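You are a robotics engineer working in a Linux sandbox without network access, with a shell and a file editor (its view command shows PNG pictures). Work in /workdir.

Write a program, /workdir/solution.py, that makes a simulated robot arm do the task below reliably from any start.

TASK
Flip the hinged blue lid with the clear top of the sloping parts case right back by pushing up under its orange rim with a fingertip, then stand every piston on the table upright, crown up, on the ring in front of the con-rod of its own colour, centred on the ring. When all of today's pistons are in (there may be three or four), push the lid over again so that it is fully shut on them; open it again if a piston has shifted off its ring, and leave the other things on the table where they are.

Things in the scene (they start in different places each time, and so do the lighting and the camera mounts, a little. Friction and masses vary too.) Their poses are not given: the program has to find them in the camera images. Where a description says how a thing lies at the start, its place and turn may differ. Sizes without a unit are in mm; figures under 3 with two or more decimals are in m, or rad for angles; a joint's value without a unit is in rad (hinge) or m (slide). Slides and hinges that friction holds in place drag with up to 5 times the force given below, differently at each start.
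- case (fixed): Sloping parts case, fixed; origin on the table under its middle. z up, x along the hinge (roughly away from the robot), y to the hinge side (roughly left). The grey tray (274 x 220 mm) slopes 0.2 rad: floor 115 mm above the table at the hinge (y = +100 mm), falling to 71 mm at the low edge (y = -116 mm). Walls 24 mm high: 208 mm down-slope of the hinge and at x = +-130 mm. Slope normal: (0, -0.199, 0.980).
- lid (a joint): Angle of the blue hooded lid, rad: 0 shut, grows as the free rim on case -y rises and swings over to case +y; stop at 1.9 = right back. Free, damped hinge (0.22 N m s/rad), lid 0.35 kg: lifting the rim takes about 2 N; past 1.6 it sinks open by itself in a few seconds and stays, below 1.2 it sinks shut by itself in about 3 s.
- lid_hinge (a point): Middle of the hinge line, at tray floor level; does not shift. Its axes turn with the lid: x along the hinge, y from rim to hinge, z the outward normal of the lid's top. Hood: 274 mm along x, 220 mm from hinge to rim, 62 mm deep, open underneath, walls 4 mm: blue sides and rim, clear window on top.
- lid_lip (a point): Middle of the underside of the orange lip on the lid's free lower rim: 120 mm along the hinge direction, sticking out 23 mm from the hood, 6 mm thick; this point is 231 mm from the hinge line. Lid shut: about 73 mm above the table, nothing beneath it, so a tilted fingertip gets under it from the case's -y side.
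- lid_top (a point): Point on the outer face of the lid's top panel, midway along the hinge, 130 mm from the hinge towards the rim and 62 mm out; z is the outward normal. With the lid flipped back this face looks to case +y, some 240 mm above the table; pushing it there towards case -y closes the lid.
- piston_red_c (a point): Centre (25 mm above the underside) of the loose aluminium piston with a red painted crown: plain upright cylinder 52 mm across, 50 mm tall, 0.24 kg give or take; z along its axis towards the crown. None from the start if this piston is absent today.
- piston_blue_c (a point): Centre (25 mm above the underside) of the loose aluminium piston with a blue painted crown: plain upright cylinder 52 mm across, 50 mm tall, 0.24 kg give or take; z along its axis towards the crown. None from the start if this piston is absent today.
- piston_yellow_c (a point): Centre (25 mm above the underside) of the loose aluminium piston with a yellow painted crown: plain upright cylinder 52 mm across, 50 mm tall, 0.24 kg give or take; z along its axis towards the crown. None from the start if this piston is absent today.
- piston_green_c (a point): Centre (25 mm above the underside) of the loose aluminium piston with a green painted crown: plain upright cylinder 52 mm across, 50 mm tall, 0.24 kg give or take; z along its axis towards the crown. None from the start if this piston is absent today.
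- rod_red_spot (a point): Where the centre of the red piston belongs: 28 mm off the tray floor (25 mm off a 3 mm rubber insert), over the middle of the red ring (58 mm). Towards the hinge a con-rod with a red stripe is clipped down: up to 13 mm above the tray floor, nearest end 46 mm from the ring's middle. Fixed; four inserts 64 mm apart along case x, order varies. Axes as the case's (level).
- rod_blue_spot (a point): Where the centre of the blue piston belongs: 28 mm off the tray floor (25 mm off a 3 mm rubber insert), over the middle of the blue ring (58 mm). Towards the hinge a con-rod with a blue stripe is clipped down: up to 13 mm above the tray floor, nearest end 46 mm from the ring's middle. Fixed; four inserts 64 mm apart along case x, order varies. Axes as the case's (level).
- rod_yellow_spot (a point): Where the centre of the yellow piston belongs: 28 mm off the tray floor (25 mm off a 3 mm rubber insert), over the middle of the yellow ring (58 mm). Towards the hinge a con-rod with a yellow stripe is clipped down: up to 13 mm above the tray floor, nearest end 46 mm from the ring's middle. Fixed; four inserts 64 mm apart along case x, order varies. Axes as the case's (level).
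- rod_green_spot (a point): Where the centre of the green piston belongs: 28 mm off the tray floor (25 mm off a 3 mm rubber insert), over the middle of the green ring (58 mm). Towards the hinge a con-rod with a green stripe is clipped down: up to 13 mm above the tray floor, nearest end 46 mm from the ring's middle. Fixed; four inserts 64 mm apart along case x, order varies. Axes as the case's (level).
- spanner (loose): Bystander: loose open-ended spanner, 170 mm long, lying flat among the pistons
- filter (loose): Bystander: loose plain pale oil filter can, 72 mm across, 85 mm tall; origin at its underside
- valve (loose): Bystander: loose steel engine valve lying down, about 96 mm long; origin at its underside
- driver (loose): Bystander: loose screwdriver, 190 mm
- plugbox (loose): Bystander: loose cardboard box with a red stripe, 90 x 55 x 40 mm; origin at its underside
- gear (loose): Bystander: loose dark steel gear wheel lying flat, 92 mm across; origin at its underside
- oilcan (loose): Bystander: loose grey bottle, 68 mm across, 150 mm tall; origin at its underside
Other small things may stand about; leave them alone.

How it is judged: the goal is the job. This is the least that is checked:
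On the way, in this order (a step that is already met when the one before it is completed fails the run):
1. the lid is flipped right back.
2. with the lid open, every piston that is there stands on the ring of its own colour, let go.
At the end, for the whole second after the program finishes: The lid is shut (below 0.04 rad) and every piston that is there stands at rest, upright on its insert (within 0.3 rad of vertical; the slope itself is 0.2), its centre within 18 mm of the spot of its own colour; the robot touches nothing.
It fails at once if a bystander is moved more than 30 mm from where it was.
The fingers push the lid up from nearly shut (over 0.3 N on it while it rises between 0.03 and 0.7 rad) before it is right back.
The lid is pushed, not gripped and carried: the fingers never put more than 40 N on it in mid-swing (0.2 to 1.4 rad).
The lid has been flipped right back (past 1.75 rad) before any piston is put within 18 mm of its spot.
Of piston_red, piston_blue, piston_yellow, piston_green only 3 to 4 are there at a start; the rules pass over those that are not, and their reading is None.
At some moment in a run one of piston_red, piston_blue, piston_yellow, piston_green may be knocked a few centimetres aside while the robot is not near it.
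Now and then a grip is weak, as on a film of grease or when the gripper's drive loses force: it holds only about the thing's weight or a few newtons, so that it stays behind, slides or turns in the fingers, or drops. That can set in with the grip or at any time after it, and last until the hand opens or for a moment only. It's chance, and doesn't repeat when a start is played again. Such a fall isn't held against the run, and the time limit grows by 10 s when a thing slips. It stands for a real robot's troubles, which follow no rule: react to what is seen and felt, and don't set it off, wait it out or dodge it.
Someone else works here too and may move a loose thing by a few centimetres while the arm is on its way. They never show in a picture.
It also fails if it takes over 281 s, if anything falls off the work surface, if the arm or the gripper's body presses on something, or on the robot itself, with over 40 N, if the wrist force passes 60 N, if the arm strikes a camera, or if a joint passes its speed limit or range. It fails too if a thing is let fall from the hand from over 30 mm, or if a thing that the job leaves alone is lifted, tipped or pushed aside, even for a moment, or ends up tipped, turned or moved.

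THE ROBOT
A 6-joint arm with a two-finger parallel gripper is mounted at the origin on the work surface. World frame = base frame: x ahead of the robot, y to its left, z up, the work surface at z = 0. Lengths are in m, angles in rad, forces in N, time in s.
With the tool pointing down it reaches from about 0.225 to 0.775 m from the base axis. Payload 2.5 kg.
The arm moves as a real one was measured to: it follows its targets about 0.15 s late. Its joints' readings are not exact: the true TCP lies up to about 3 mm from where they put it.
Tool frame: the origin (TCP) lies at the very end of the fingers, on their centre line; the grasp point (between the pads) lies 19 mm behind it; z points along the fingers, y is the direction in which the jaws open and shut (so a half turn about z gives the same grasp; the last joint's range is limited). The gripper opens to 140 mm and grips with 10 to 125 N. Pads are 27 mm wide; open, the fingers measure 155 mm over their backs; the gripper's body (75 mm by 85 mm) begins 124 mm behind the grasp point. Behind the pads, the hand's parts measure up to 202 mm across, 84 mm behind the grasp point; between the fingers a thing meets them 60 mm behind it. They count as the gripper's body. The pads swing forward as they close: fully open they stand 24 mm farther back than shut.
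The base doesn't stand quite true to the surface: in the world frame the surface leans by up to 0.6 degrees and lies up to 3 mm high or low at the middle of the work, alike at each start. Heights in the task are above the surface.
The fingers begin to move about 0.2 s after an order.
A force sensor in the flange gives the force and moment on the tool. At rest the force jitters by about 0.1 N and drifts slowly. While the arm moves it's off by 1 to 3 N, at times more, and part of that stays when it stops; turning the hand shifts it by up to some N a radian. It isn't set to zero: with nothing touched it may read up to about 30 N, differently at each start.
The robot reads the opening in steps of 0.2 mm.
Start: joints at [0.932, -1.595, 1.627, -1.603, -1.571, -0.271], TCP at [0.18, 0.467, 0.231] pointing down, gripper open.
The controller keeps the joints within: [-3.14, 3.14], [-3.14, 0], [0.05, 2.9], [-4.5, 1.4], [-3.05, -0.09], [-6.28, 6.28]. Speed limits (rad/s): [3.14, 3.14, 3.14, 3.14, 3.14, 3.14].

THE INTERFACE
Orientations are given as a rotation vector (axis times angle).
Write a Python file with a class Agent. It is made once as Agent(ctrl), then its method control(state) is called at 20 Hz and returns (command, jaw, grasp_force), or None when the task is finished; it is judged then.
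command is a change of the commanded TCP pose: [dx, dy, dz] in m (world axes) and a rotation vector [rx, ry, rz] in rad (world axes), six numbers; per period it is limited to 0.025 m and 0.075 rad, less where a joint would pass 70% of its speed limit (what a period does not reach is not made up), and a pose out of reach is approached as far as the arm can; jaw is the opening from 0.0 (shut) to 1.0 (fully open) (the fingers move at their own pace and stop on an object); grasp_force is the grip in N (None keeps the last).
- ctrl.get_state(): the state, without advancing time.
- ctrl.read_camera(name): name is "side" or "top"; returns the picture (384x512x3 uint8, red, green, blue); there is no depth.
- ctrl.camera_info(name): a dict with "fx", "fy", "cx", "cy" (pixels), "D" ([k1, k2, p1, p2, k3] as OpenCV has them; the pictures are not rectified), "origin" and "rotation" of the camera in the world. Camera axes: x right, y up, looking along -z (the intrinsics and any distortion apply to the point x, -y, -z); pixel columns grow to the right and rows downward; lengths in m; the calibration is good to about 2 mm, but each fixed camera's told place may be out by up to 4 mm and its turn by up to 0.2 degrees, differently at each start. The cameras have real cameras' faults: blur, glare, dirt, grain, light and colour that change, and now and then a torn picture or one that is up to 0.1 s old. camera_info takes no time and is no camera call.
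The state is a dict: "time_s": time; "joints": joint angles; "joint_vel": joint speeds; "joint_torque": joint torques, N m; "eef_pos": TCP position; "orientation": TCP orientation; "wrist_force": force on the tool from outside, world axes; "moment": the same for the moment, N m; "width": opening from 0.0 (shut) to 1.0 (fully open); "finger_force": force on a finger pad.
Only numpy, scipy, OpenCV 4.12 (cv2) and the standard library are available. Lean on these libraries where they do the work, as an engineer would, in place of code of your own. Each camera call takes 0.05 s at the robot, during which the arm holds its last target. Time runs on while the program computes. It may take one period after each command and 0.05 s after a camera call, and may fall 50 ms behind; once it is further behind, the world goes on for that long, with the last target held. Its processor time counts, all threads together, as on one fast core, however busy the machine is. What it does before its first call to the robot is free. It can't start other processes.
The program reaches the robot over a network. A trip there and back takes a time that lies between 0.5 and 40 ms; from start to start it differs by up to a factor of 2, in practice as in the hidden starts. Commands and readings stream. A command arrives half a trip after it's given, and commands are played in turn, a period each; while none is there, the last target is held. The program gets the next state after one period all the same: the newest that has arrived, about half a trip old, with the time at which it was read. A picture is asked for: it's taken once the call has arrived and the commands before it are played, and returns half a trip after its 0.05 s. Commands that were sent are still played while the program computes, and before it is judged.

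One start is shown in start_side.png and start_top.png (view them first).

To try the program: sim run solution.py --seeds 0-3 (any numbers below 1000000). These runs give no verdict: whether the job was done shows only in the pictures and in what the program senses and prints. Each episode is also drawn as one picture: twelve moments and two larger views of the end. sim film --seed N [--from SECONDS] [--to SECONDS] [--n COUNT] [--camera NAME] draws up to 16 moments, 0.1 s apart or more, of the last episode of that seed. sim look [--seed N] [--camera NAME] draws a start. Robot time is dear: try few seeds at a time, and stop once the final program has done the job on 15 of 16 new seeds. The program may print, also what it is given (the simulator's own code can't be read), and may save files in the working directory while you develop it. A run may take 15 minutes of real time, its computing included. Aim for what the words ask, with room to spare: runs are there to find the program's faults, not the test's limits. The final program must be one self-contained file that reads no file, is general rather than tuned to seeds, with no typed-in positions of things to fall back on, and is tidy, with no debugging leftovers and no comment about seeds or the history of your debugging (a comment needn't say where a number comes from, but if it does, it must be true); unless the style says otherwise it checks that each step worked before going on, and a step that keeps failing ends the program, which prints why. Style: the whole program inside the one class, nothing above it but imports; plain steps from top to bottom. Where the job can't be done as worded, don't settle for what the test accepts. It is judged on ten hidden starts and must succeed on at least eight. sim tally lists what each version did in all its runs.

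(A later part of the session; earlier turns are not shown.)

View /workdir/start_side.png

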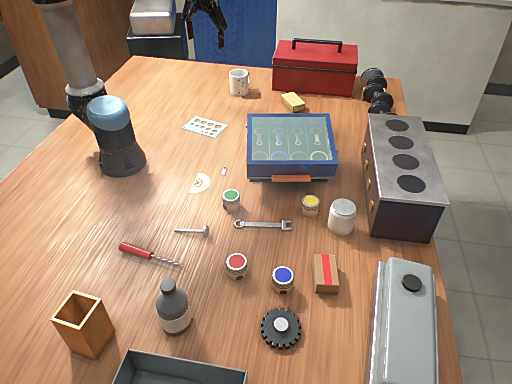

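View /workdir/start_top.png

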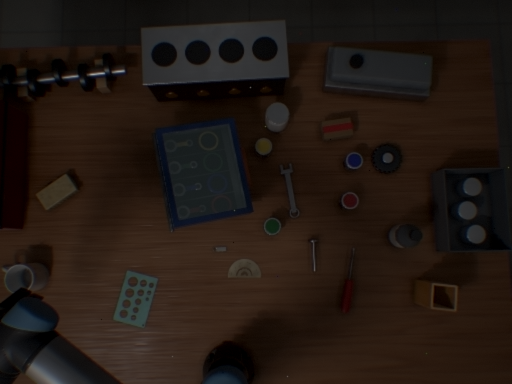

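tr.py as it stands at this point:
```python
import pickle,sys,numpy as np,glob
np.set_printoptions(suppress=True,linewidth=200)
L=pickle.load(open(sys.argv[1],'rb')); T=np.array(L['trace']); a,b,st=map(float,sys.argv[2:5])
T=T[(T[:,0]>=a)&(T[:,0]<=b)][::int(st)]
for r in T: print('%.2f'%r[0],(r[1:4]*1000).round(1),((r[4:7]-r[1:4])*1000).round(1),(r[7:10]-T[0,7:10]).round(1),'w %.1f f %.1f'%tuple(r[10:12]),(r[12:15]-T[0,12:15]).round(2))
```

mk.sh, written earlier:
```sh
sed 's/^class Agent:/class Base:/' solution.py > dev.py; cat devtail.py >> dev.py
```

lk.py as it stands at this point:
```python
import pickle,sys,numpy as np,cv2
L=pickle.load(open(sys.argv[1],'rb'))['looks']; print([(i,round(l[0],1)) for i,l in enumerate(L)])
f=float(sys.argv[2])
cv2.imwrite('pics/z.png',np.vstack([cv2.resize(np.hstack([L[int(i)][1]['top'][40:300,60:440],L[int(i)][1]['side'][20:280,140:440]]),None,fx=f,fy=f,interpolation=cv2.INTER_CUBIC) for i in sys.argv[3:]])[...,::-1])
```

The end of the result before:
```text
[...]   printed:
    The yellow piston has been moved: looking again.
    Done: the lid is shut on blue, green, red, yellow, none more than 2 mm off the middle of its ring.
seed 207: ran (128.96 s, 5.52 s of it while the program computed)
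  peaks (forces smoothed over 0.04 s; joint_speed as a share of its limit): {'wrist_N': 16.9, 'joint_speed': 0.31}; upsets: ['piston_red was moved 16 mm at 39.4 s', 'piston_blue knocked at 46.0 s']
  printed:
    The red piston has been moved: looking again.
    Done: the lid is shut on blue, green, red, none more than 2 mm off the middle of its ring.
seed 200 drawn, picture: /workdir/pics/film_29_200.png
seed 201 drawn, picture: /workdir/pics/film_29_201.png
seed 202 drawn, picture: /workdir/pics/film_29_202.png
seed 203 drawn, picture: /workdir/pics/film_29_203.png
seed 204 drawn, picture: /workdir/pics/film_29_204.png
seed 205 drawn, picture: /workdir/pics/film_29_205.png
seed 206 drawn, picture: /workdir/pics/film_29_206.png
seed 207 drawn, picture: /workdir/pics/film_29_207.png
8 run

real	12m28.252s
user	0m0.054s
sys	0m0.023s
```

```bash
cd /workdir; cat > ends.py <<'E'
import cv2,numpy as np,sys,glob
I=[]
for s in sys.argv[1:]:
    im=cv2.imread(sorted(glob.glob(f'pics/film_*_{s}.png'))[-1])[740:1040,90:530].copy(); cv2.putText(im,s,(5,290),0,.7,(0,255,255),2); I.append(im)
cv2.imwrite('pics/z.png',np.vstack([np.hstack(I[i:i+4]) for i in range(0,len(I),4)]))
E
python3 ends.py 200 201 202 203 204 205 206 207; sim run solution.py --seeds 208-215
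```

View /workdir/pics/z.png

```text
seed 208: ran (146.69 s, 6.5 s of it while the program computed)
  peaks (forces smoothed over 0.04 s; joint_speed as a share of its limit): {'wrist_N': 13.31, 'joint_speed': 0.34}; upsets: ['piston_red knocked at 31.3 s']
  printed:
    Done: the lid is shut on blue, green, red, yellow, none more than 3 mm off the middle of its ring.
seed 209: ran (148.42 s, 6.78 s of it while the program computed)
  peaks (forces smoothed over 0.04 s; joint_speed as a share of its limit): {'wrist_N': 13.84, 'joint_speed': 0.34}
  printed:
    Done: the lid is shut on blue, green, red, yellow, none more than 6 mm off the middle of its ring.
seed 210: stopped at 48.34 s: the force at the wrist passed 60 N (48.34 s, 2.45 s of it while the program computed)
  peaks (forces smoothed over 0.04 s; joint_speed as a share of its limit): {'wrist_N': 61.1, 'joint_speed': 0.37}; upsets: ['piston_red was moved 23 mm at 14.7 s', 'piston_blue knocked at 42.3 s']
seed 211: ran (153.07 s, 5.51 s of it while the program computed)
  peaks (forces smoothed over 0.04 s; joint_speed as a share of its limit): {'wrist_N': 15.17, 'joint_speed': 0.34}; upsets: ['piston_green knocked at 28.1 s', 'piston_red was moved 22 mm at 40.3 s']
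  printed:
    The red piston has been moved: looking again.
    Done: the lid is shut on blue, green, red, yellow, none more than 2 mm off the middle of its ring.
seed 212: ran (125.72 s, 5.61 s of it while the program computed)
  peaks (forces smoothed over 0.04 s; joint_speed as a share of its limit): {'wrist_N': 12.27, 'joint_speed': 0.33}
  printed:
    Done: the lid is shut on blue, red, yellow, none more than 6 mm off the middle of its ring.
seed 213: ran (121.13 s, 5.19 s of it while the program computed)
  peaks (forces smoothed over 0.04 s; joint_speed as a share of its limit): {'wrist_N': 16.94, 'joint_speed': 0.35}
  printed:
    Done: the lid is shut on blue, green, red, none more than 2 mm off the middle of its ring.
seed 214: ran (144.09 s, 8.13 s of it while the program computed)
  peaks (forces smoothed over 0.04 s; joint_speed as a share of its limit): {'wrist_N': 19.43, 'joint_speed': 0.32}; upsets: ['piston_green knocked at 21.9 s', 'piston_red was moved 24 mm at 40.2 s']
  printed:
    The red piston has been moved: looking again.
    The green piston slips: taking a new grip.
    Done: the lid is shut on green, red, yellow, none more than 3 mm off the middle of its ring.
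seed 215: ran (122.97 s, 6.1 s of it while the program computed)
  peaks (forces smoothed over 0.04 s; joint_speed as a share of its limit): {'wrist_N': 15.02, 'joint_speed': 0.33}; upsets: ['piston_blue was moved 25 mm at 4.6 s', 'piston_blue knocked at 55.4 s']
  printed:
    Done: the lid is shut on blue, green, yellow, none more than 2 mm off the middle of its ring.
seed 208 drawn, picture: /workdir/pics/film_37_208.png
seed 209 drawn, picture: /workdir/pics/film_37_209.png
seed 210 drawn, picture: /workdir/pics/film_37_210.png
seed 211 drawn, picture: /workdir/pics/film_37_211.png
seed 212 drawn, picture: /workdir/pics/film_37_212.png
seed 213 drawn, picture: /workdir/pics/film_37_213.png
seed 214 drawn, picture: /workdir/pics/film_37_214.png
seed 215 drawn, picture: /workdir/pics/film_37_215.png
8 run
```

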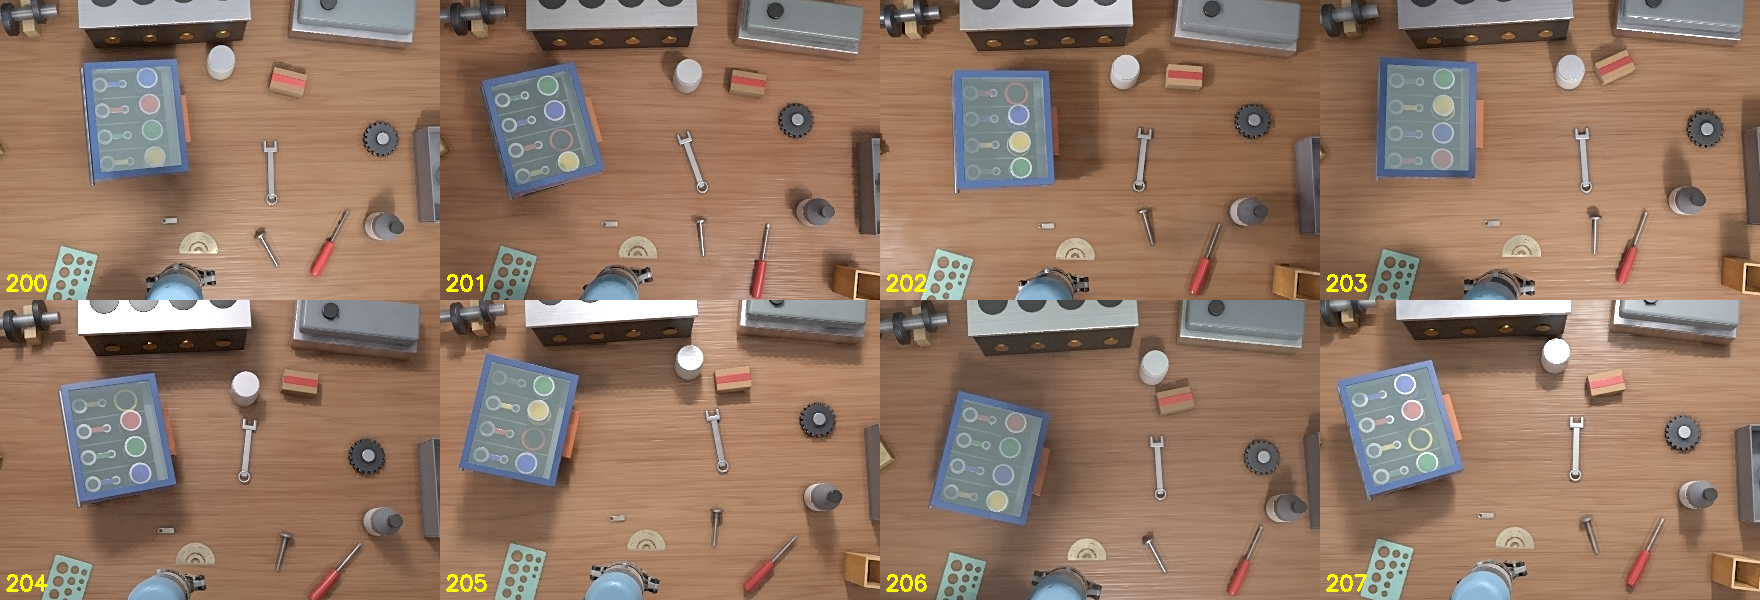

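```bash
cd /workdir; sim film --seed 210 --from 45.5 --to 48.4 --n 9 --camera side; python3 ends.py 208 209 210 211 212 213 214 215; sh mk.sh; sed -i 's/s.n%200==0/s.n%200==0 or 44<st["time_s"]<52/' dev.py;  sim run dev.py --seeds 210
```

View /workdir/pics/z.png

View /workdir/pics/film_37_210.png

```text
picture: /workdir/pics/part_0_210.png
seed 210: ran (121.6 s, 3.93 s of it while the program computed)
  peaks (forces smoothed over 0.04 s; joint_speed as a share of its limit): {'wrist_N': 19.31, 'joint_speed': 0.37}; upsets: ['piston_red was moved 23 mm at 13.8 s', 'piston_blue knocked at 42.3 s']
  printed:
    runs/r19958_233.pkl
    0.0 pistons {'r': [0.553, 0.032], 'y': [0.502, -0.395], 'b': [0.426, -0.232]}
    7.6 felt [ 0.   0.  -0.6] [ 0.5084  0.2063 -0.0006 -0.2339]
    12.9 felt [ 0.9 -0.   0. ] [ 0.5092  0.2061 -0.0006 -0.2339]
    19.0 felt [-0.  3. -0.] [ 0.5099  0.209   0.     -0.2339]
    36.7 lid 1.920
    36.7 pistons {'r': [0.537, 0.012], 'y': [0.503, -0.389], 'b': [0.429, -0.236]}
    40.4 pick red False
    55.8 touch [  31.8 -144.1   15.1] w 49.7
    59.9 pistons {'r': ('T', -0.9, -1.8), 'y': [0.503, -0.389], 'b': [0.44, -0.169]}
    63.4 pick yellow False
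    79.6 touch [ -96.1 -144.1   17.6] w 49.4
    83.4 pistons {'r': ('T', -0.9, -1.8), 'y': ('T', 2.6, -1.6), 'b': [0.44, -0.169]}
    86.2 pick blue False
    101.4 touch [ -32.2 -144.1   16.2] w 49.7
    105.3 pistons {'r': ('T', -0.9, -1.8), 'y': ('T', 2.3, -1.1), 'b': ('T', -1.1, 1.1)}
    119.8 lid 0.000
    Done: the lid is shut on blue, red, yellow, none more than 2 mm off the middle of its ring.
seed 210 drawn, picture: /workdir/pics/film_38_210.png
1 run
```

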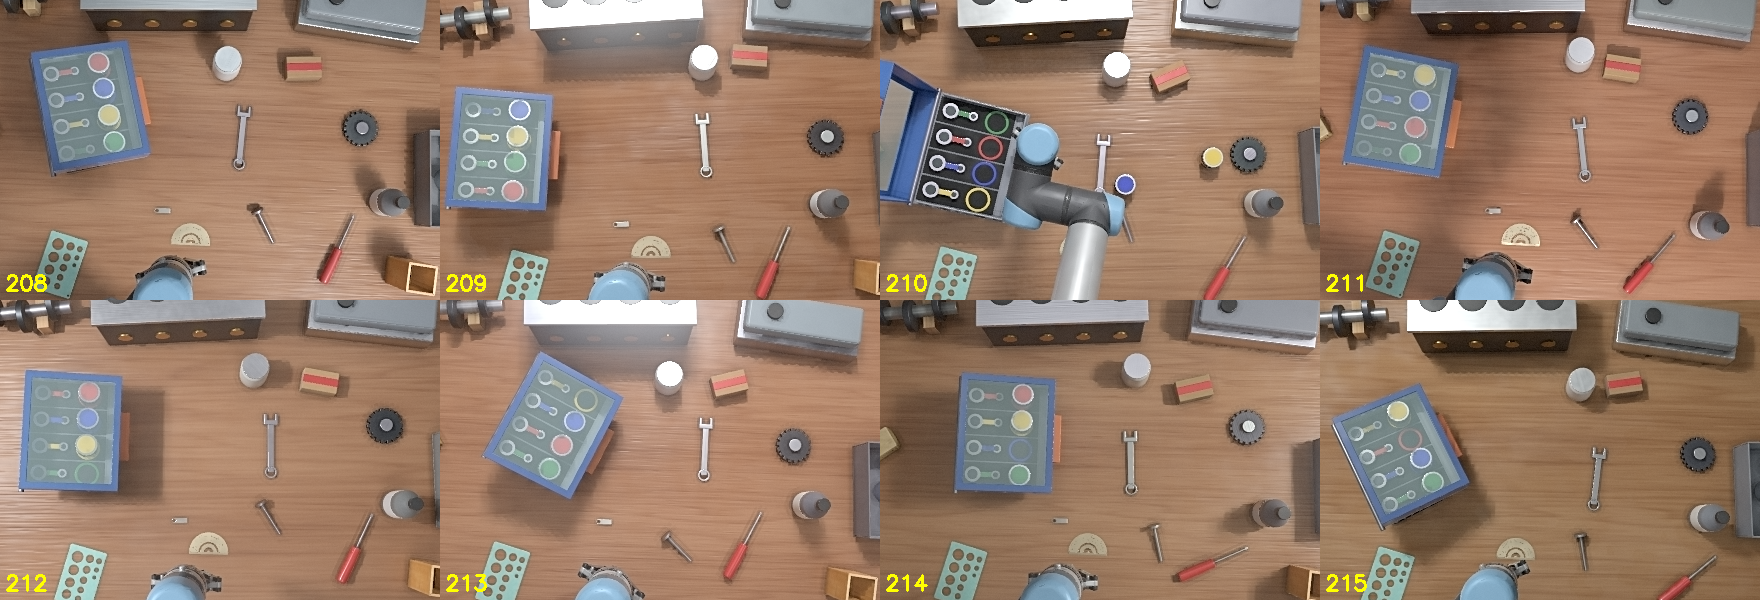

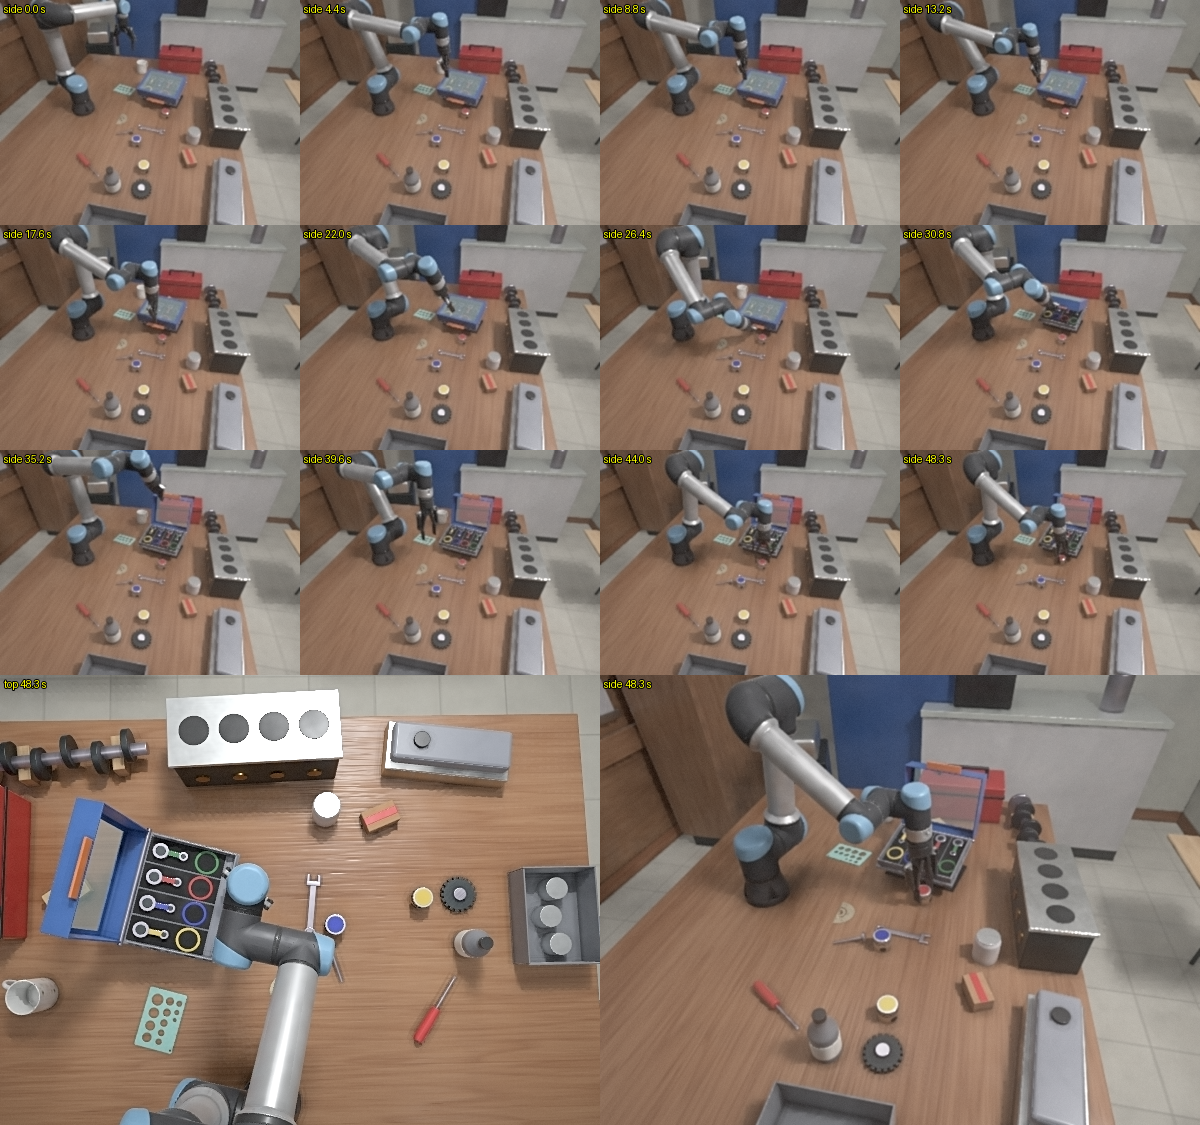

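```bash
cd /workdir; python3 -c "
import cv2,numpy as np
im=cv2.imread('pics/part_0_210.png');print(im.shape)
f=cv2.imread('pics/film_37_210.png');cv2.imwrite('pics/z2.png',cv2.resize(f[770:930,850:1010],None,fx=6,fy=6,interpolation=cv2.INTER_CUBIC))"; python3 tr.py runs/r19958_233.pkl 44 49.5 2
```

View /workdir/pics/part_0_210.png

View /workdir/pics/z2.png

```text
(900, 1200, 3)
44.02 [537.4  11.9  35. ] [-0.  -0.  -2.9] [0. 0. 0.] w 74.1 f 0.0 [0. 0. 0.]
44.12 [537.4  11.9  33.1] [-0.  -0.  -3.4] [-0.3 -0.1  0.2] w 74.1 f 0.0 [0.   0.   0.02]
44.23 [537.4  11.9  30.8] [-0.  -0.  -3.5] [-0.3 -0.7  0.2] w 74.1 f 0.0 [ 0.01  0.01 -0.  ]
44.33 [537.4  11.9  28.4] [-0.   0.  -3.5] [-0.4 -0.5  0.2] w 74.1 f 0.0 [-0.01  0.02 -0.01]
44.42 [537.4  11.9  26. ] [-0.   0.  -3.6] [-0.1  0.1  0.2] w 74.1 f 0.0 [ 0.    0.01 -0.01]
44.52 [537.4  11.9  23.6] [-0.   0.  -3.5] [-0.7 -0.8  0.8] w 74.1 f 0.0 [ 0.01 -0.   -0.01]
44.62 [537.4  12.   21.2] [-0.  -0.  -3.5] [-0.9 -0.8  0.8] w 74.1 f 0.0 [ 0.   -0.01  0.  ]
44.73 [537.4  11.9  18.8] [-0.   0.  -3.5] [-0.5 -1.2  0.2] w 74.1 f 0.0 [ 0.    0.01 -0.03]
44.83 [537.4  11.9  16.4] [ 0.   0.  -3.1] [-0.9 -0.9  0.7] w 74.1 f 0.0 [ 0.01 -0.01  0.01]
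44.92 [537.4  11.9  14.3] [ 0.  -0.  -2.4] [-0.5 -0.7  0.3] w 74.1 f 0.0 [0.01 0.   0.  ]
45.02 [537.4  11.9  12.7] [ 0.   0.  -1.5] [-0.5 -0.5  0.5] w 74.1 f 0.0 [ 0.02 -0.02  0.  ]
45.12 [537.4  11.9  11.7] [ 0.  -0.  -0.6] [-0.6 -0.4  0.6] w 74.1 f 0.0 [ 0.03 -0.02  0.02]
45.23 [537.4  11.9  11.2] [ 0.   0.  -0.2] [-0.3 -0.1  0.6] w 74.1 f 0.0 [ 0.02 -0.01  0.02]
45.33 [537.4  12.   11.1] [ 0. -0. -0.] [-0.7 -0.5  0.5] w 74.1 f 0.0 [ 0.01 -0.02  0.01]
45.42 [537.4  11.9  11. ] [ 0.  0. -0.] [-0.9 -0.3  0.8] w 74.1 f 0.0 [ 0.02 -0.01  0.03]
45.52 [537.4  11.9  11. ] [0. 0. 0.] [-0.9 -0.1  0.8] w 74.1 f 0.0 [ 0.02 -0.    0.02]
45.62 [537.4  11.9  11. ] [ 0. -0.  0.] [-0.7 -0.1  0.5] w 74.1 f 0.0 [ 0.02 -0.01  0.02]
45.73 [537.4  11.9  11. ] [-0. -0. -0.] [-0.8 -0.2  0.4] w 66.0 f 0.0 [ 0.02 -0.02  0.01]
45.83 [537.7  11.8  11.4] [-0.3  0.1 -0.4] [-1.8 -0.6  3.9] w 49.7 f 60.4 [0.04 0.4  0.02]
45.92 [537.7  11.9  11.4] [-0.3  0.1 -0.4] [-1.2 -0.6  5.7] w 49.7 f 60.3 [-0.01  0.23  0.03]
46.02 [537.7  11.8  11.4] [-0.3  0.1 -0.4] [-1.3 -0.8  5.6] w 49.7 f 60.3 [0.   0.22 0.01]
46.12 [537.6  11.9  11.5] [-0.2  0.1  2.3] [-0.2 -1.   0.5] w 49.7 f 60.0 [-0.04 -0.17  0.01]
46.23 [537.1  12.   12.7] [ 0.3 -0.1  7.3] [-0.8 -0.2 -3.2] w 49.7 f 59.8 [-0.    0.01  0.01]
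46.33 [537.   12.   17.5] [ 0.4 -0.1 12.4] [-0.  -0.1 -3.8] w 49.7 f 59.8 [-0.02  0.01 -0.02]
46.42 [537.1  12.   25.7] [ 0.3 -0.1 17.7] [-0.1 -0.8 -4.2] w 49.7 f 59.8 [-0.02 -0.   -0.02]
46.52 [537.1  12.   37.3] [ 0.3 -0.  20.5] [ 0.2 -1.1 -3.2] w 49.7 f 59.8 [-0.02  0.02 -0.02]
46.62 [537.3  12.   51. ] [ 0.1 -0.  21.2] [-0.1  0.8 -3.1] w 49.7 f 59.8 [-0.01  0.01  0.01]
46.73 [537.3  12.   65.2] [ 0.1 -0.  21.4] [-0.7 -0.8 -3.9] w 49.7 f 59.8 [-0.02  0.01 -0.01]
46.83 [537.4  12.   79.6] [ 0.  -0.  21.5] [-0.6  0.  -3.3] w 49.7 f 59.8 [-0.02  0.02  0.01]
46.92 [537.4  12.   93.9] [ 0.  -0.  21.5] [-0.9 -0.9 -3.3] w 49.7 f 59.8 [-0.02  0.01  0.02]
47.02 [537.4  11.9 108.3] [ 0.  -0.  21.5] [-0.6 -1.1 -3.5] w 49.7 f 59.8 [-0.    0.   -0.01]
47.12 [537.4  11.9 122.6] [-0.  -0.  18.9] [-0.7 -0.6 -3. ] w 49.7 f 59.8 [-0.01  0.02  0.03]
47.23 [537.5  11.9 135.3] [-0.1  0.  14.4] [-0.8 -0.2 -2.1] w 49.7 f 59.8 [-0.01  0.    0.01]
47.33 [537.4  11.9 144.9] [-0.   0.   9.2] [-0.5 -0.3 -2.2] w 49.7 f 59.8 [-0.    0.02  0.  ]
47.42 [537.4  11.9 151. ] [-0.1  0.3  4. ] [-0.7 -0.7 -2.4] w 49.7 f 59.8 [-0.    0.01  0.02]
47.52 [537.3  12.2 153.8] [-0.5  1.7  1.3] [-0.6 -0.5 -2.5] w 49.7 f 59.8 [-0.04 -0.    0.02]
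47.62 [536.9  13.4 154.5] [-0.9  3.4  0.5] [ 0.1 -0.4 -3.1] w 49.7 f 59.8 [-0.05 -0.01 -0.01]
47.73 [536.1  15.8 154.6] [-1.4  5.3  0.4] [-0.1 -0.3 -3.8] w 49.7 f 59.8 [-0.07  0.03  0.  ]
47.83 [535.1  19.5 154.7] [-1.8  6.9  0.3] [ 0.1 -0.7 -2.5] w 49.7 f 59.8 [-0.05  0.01  0.  ]
47.92 [533.7  24.2 154.7] [-2.   7.5  0.3] [-0.2 -0.8 -2.9] w 49.7 f 59.7 [-0.05  0.06  0.02]
48.02 [532.2  29.3 154.7] [-2.   7.6  0.3] [ 0.1 -0.9 -3.8] w 49.7 f 59.7 [-0.1   0.1   0.06]
48.12 [530.7  34.5 154.7] [-2.   7.7  0.3] [ 0.1 -1.1 -3.3] w 49.7 f 59.7 [-0.13  0.12  0.08]
48.23 [529.2  39.8 154.7] [-2.   7.7  0.3] [-0.2 -1.2 -3.1] w 49.7 f 59.8 [-0.17  0.13  0.08]
48.33 [527.7  45.  154.7] [-2.   7.7  0.3] [ 0.3 -0.1 -3. ] w 49.7 f 59.8 [-0.16  0.15  0.1 ]
48.42 [526.2  50.2 154.7] [-2.   7.7  0.3] [ 0.3 -0.8 -3.1] w 49.7 f 59.8 [-0.23  0.18  0.13]
48.52 [524.7  55.5 154.8] [-2.   7.7  0.3] [ 0.1 -0.8 -3. ] w 49.7 f 59.8 [-0.27  0.17  0.16]
48.62 [523.1  60.8 154.7] [-2.   7.7  0.3] [ 0.4 -0.4 -3. ] w 49.7 f 59.8 [-0.27  0.19  0.21]
48.73 [521.6  66.  154.7] [-2.   7.7  0.3] [ 0.2 -0.7 -2.6] w 49.7 f 59.8 [-0.31  0.18  0.24]
48.83 [520.1  71.3 154.7] [-2.   7.7  0.3] [ 0.  -0.7 -2.8] w 49.7 f 59.8 [-0.38  0.17  0.28]
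48.92 [518.6  76.5 154.7] [-1.9  7.4  0.3] [ 0.4 -0.3 -2.9] w 49.7 f 59.8 [-0.41  0.17  0.31]
49.02 [517.1  81.5 154.7] [-1.5  6.   0.3] [ 0.9 -0.5 -3.8] w 49.7 f 59.8 [-0.42  0.18  0.33]
49.12 [516.   85.6 154.8] [-1.   4.3  0.3] [ 0.8 -0.1 -3.6] w 49.7 f 59.8 [-0.45  0.18  0.37]
49.23 [515.2  88.4 154.8] [-0.5  2.4  0.3] [ 0.7 -0.1 -2.3] w 49.7 f 59.8 [-0.44  0.18  0.4 ]
49.33 [514.7  90.2 154.7] [0.8 4.1 0.3] [ 1.3 -0.2 -3.1] w 49.7 f 59.8 [-0.54  0.17  0.4 ]
49.42 [515.2  93.1 154.8] [2.3 9.4 0.3] [ 1.  -0.8 -3.1] w 49.7 f 59.8 [-0.61  0.18  0.42]
```

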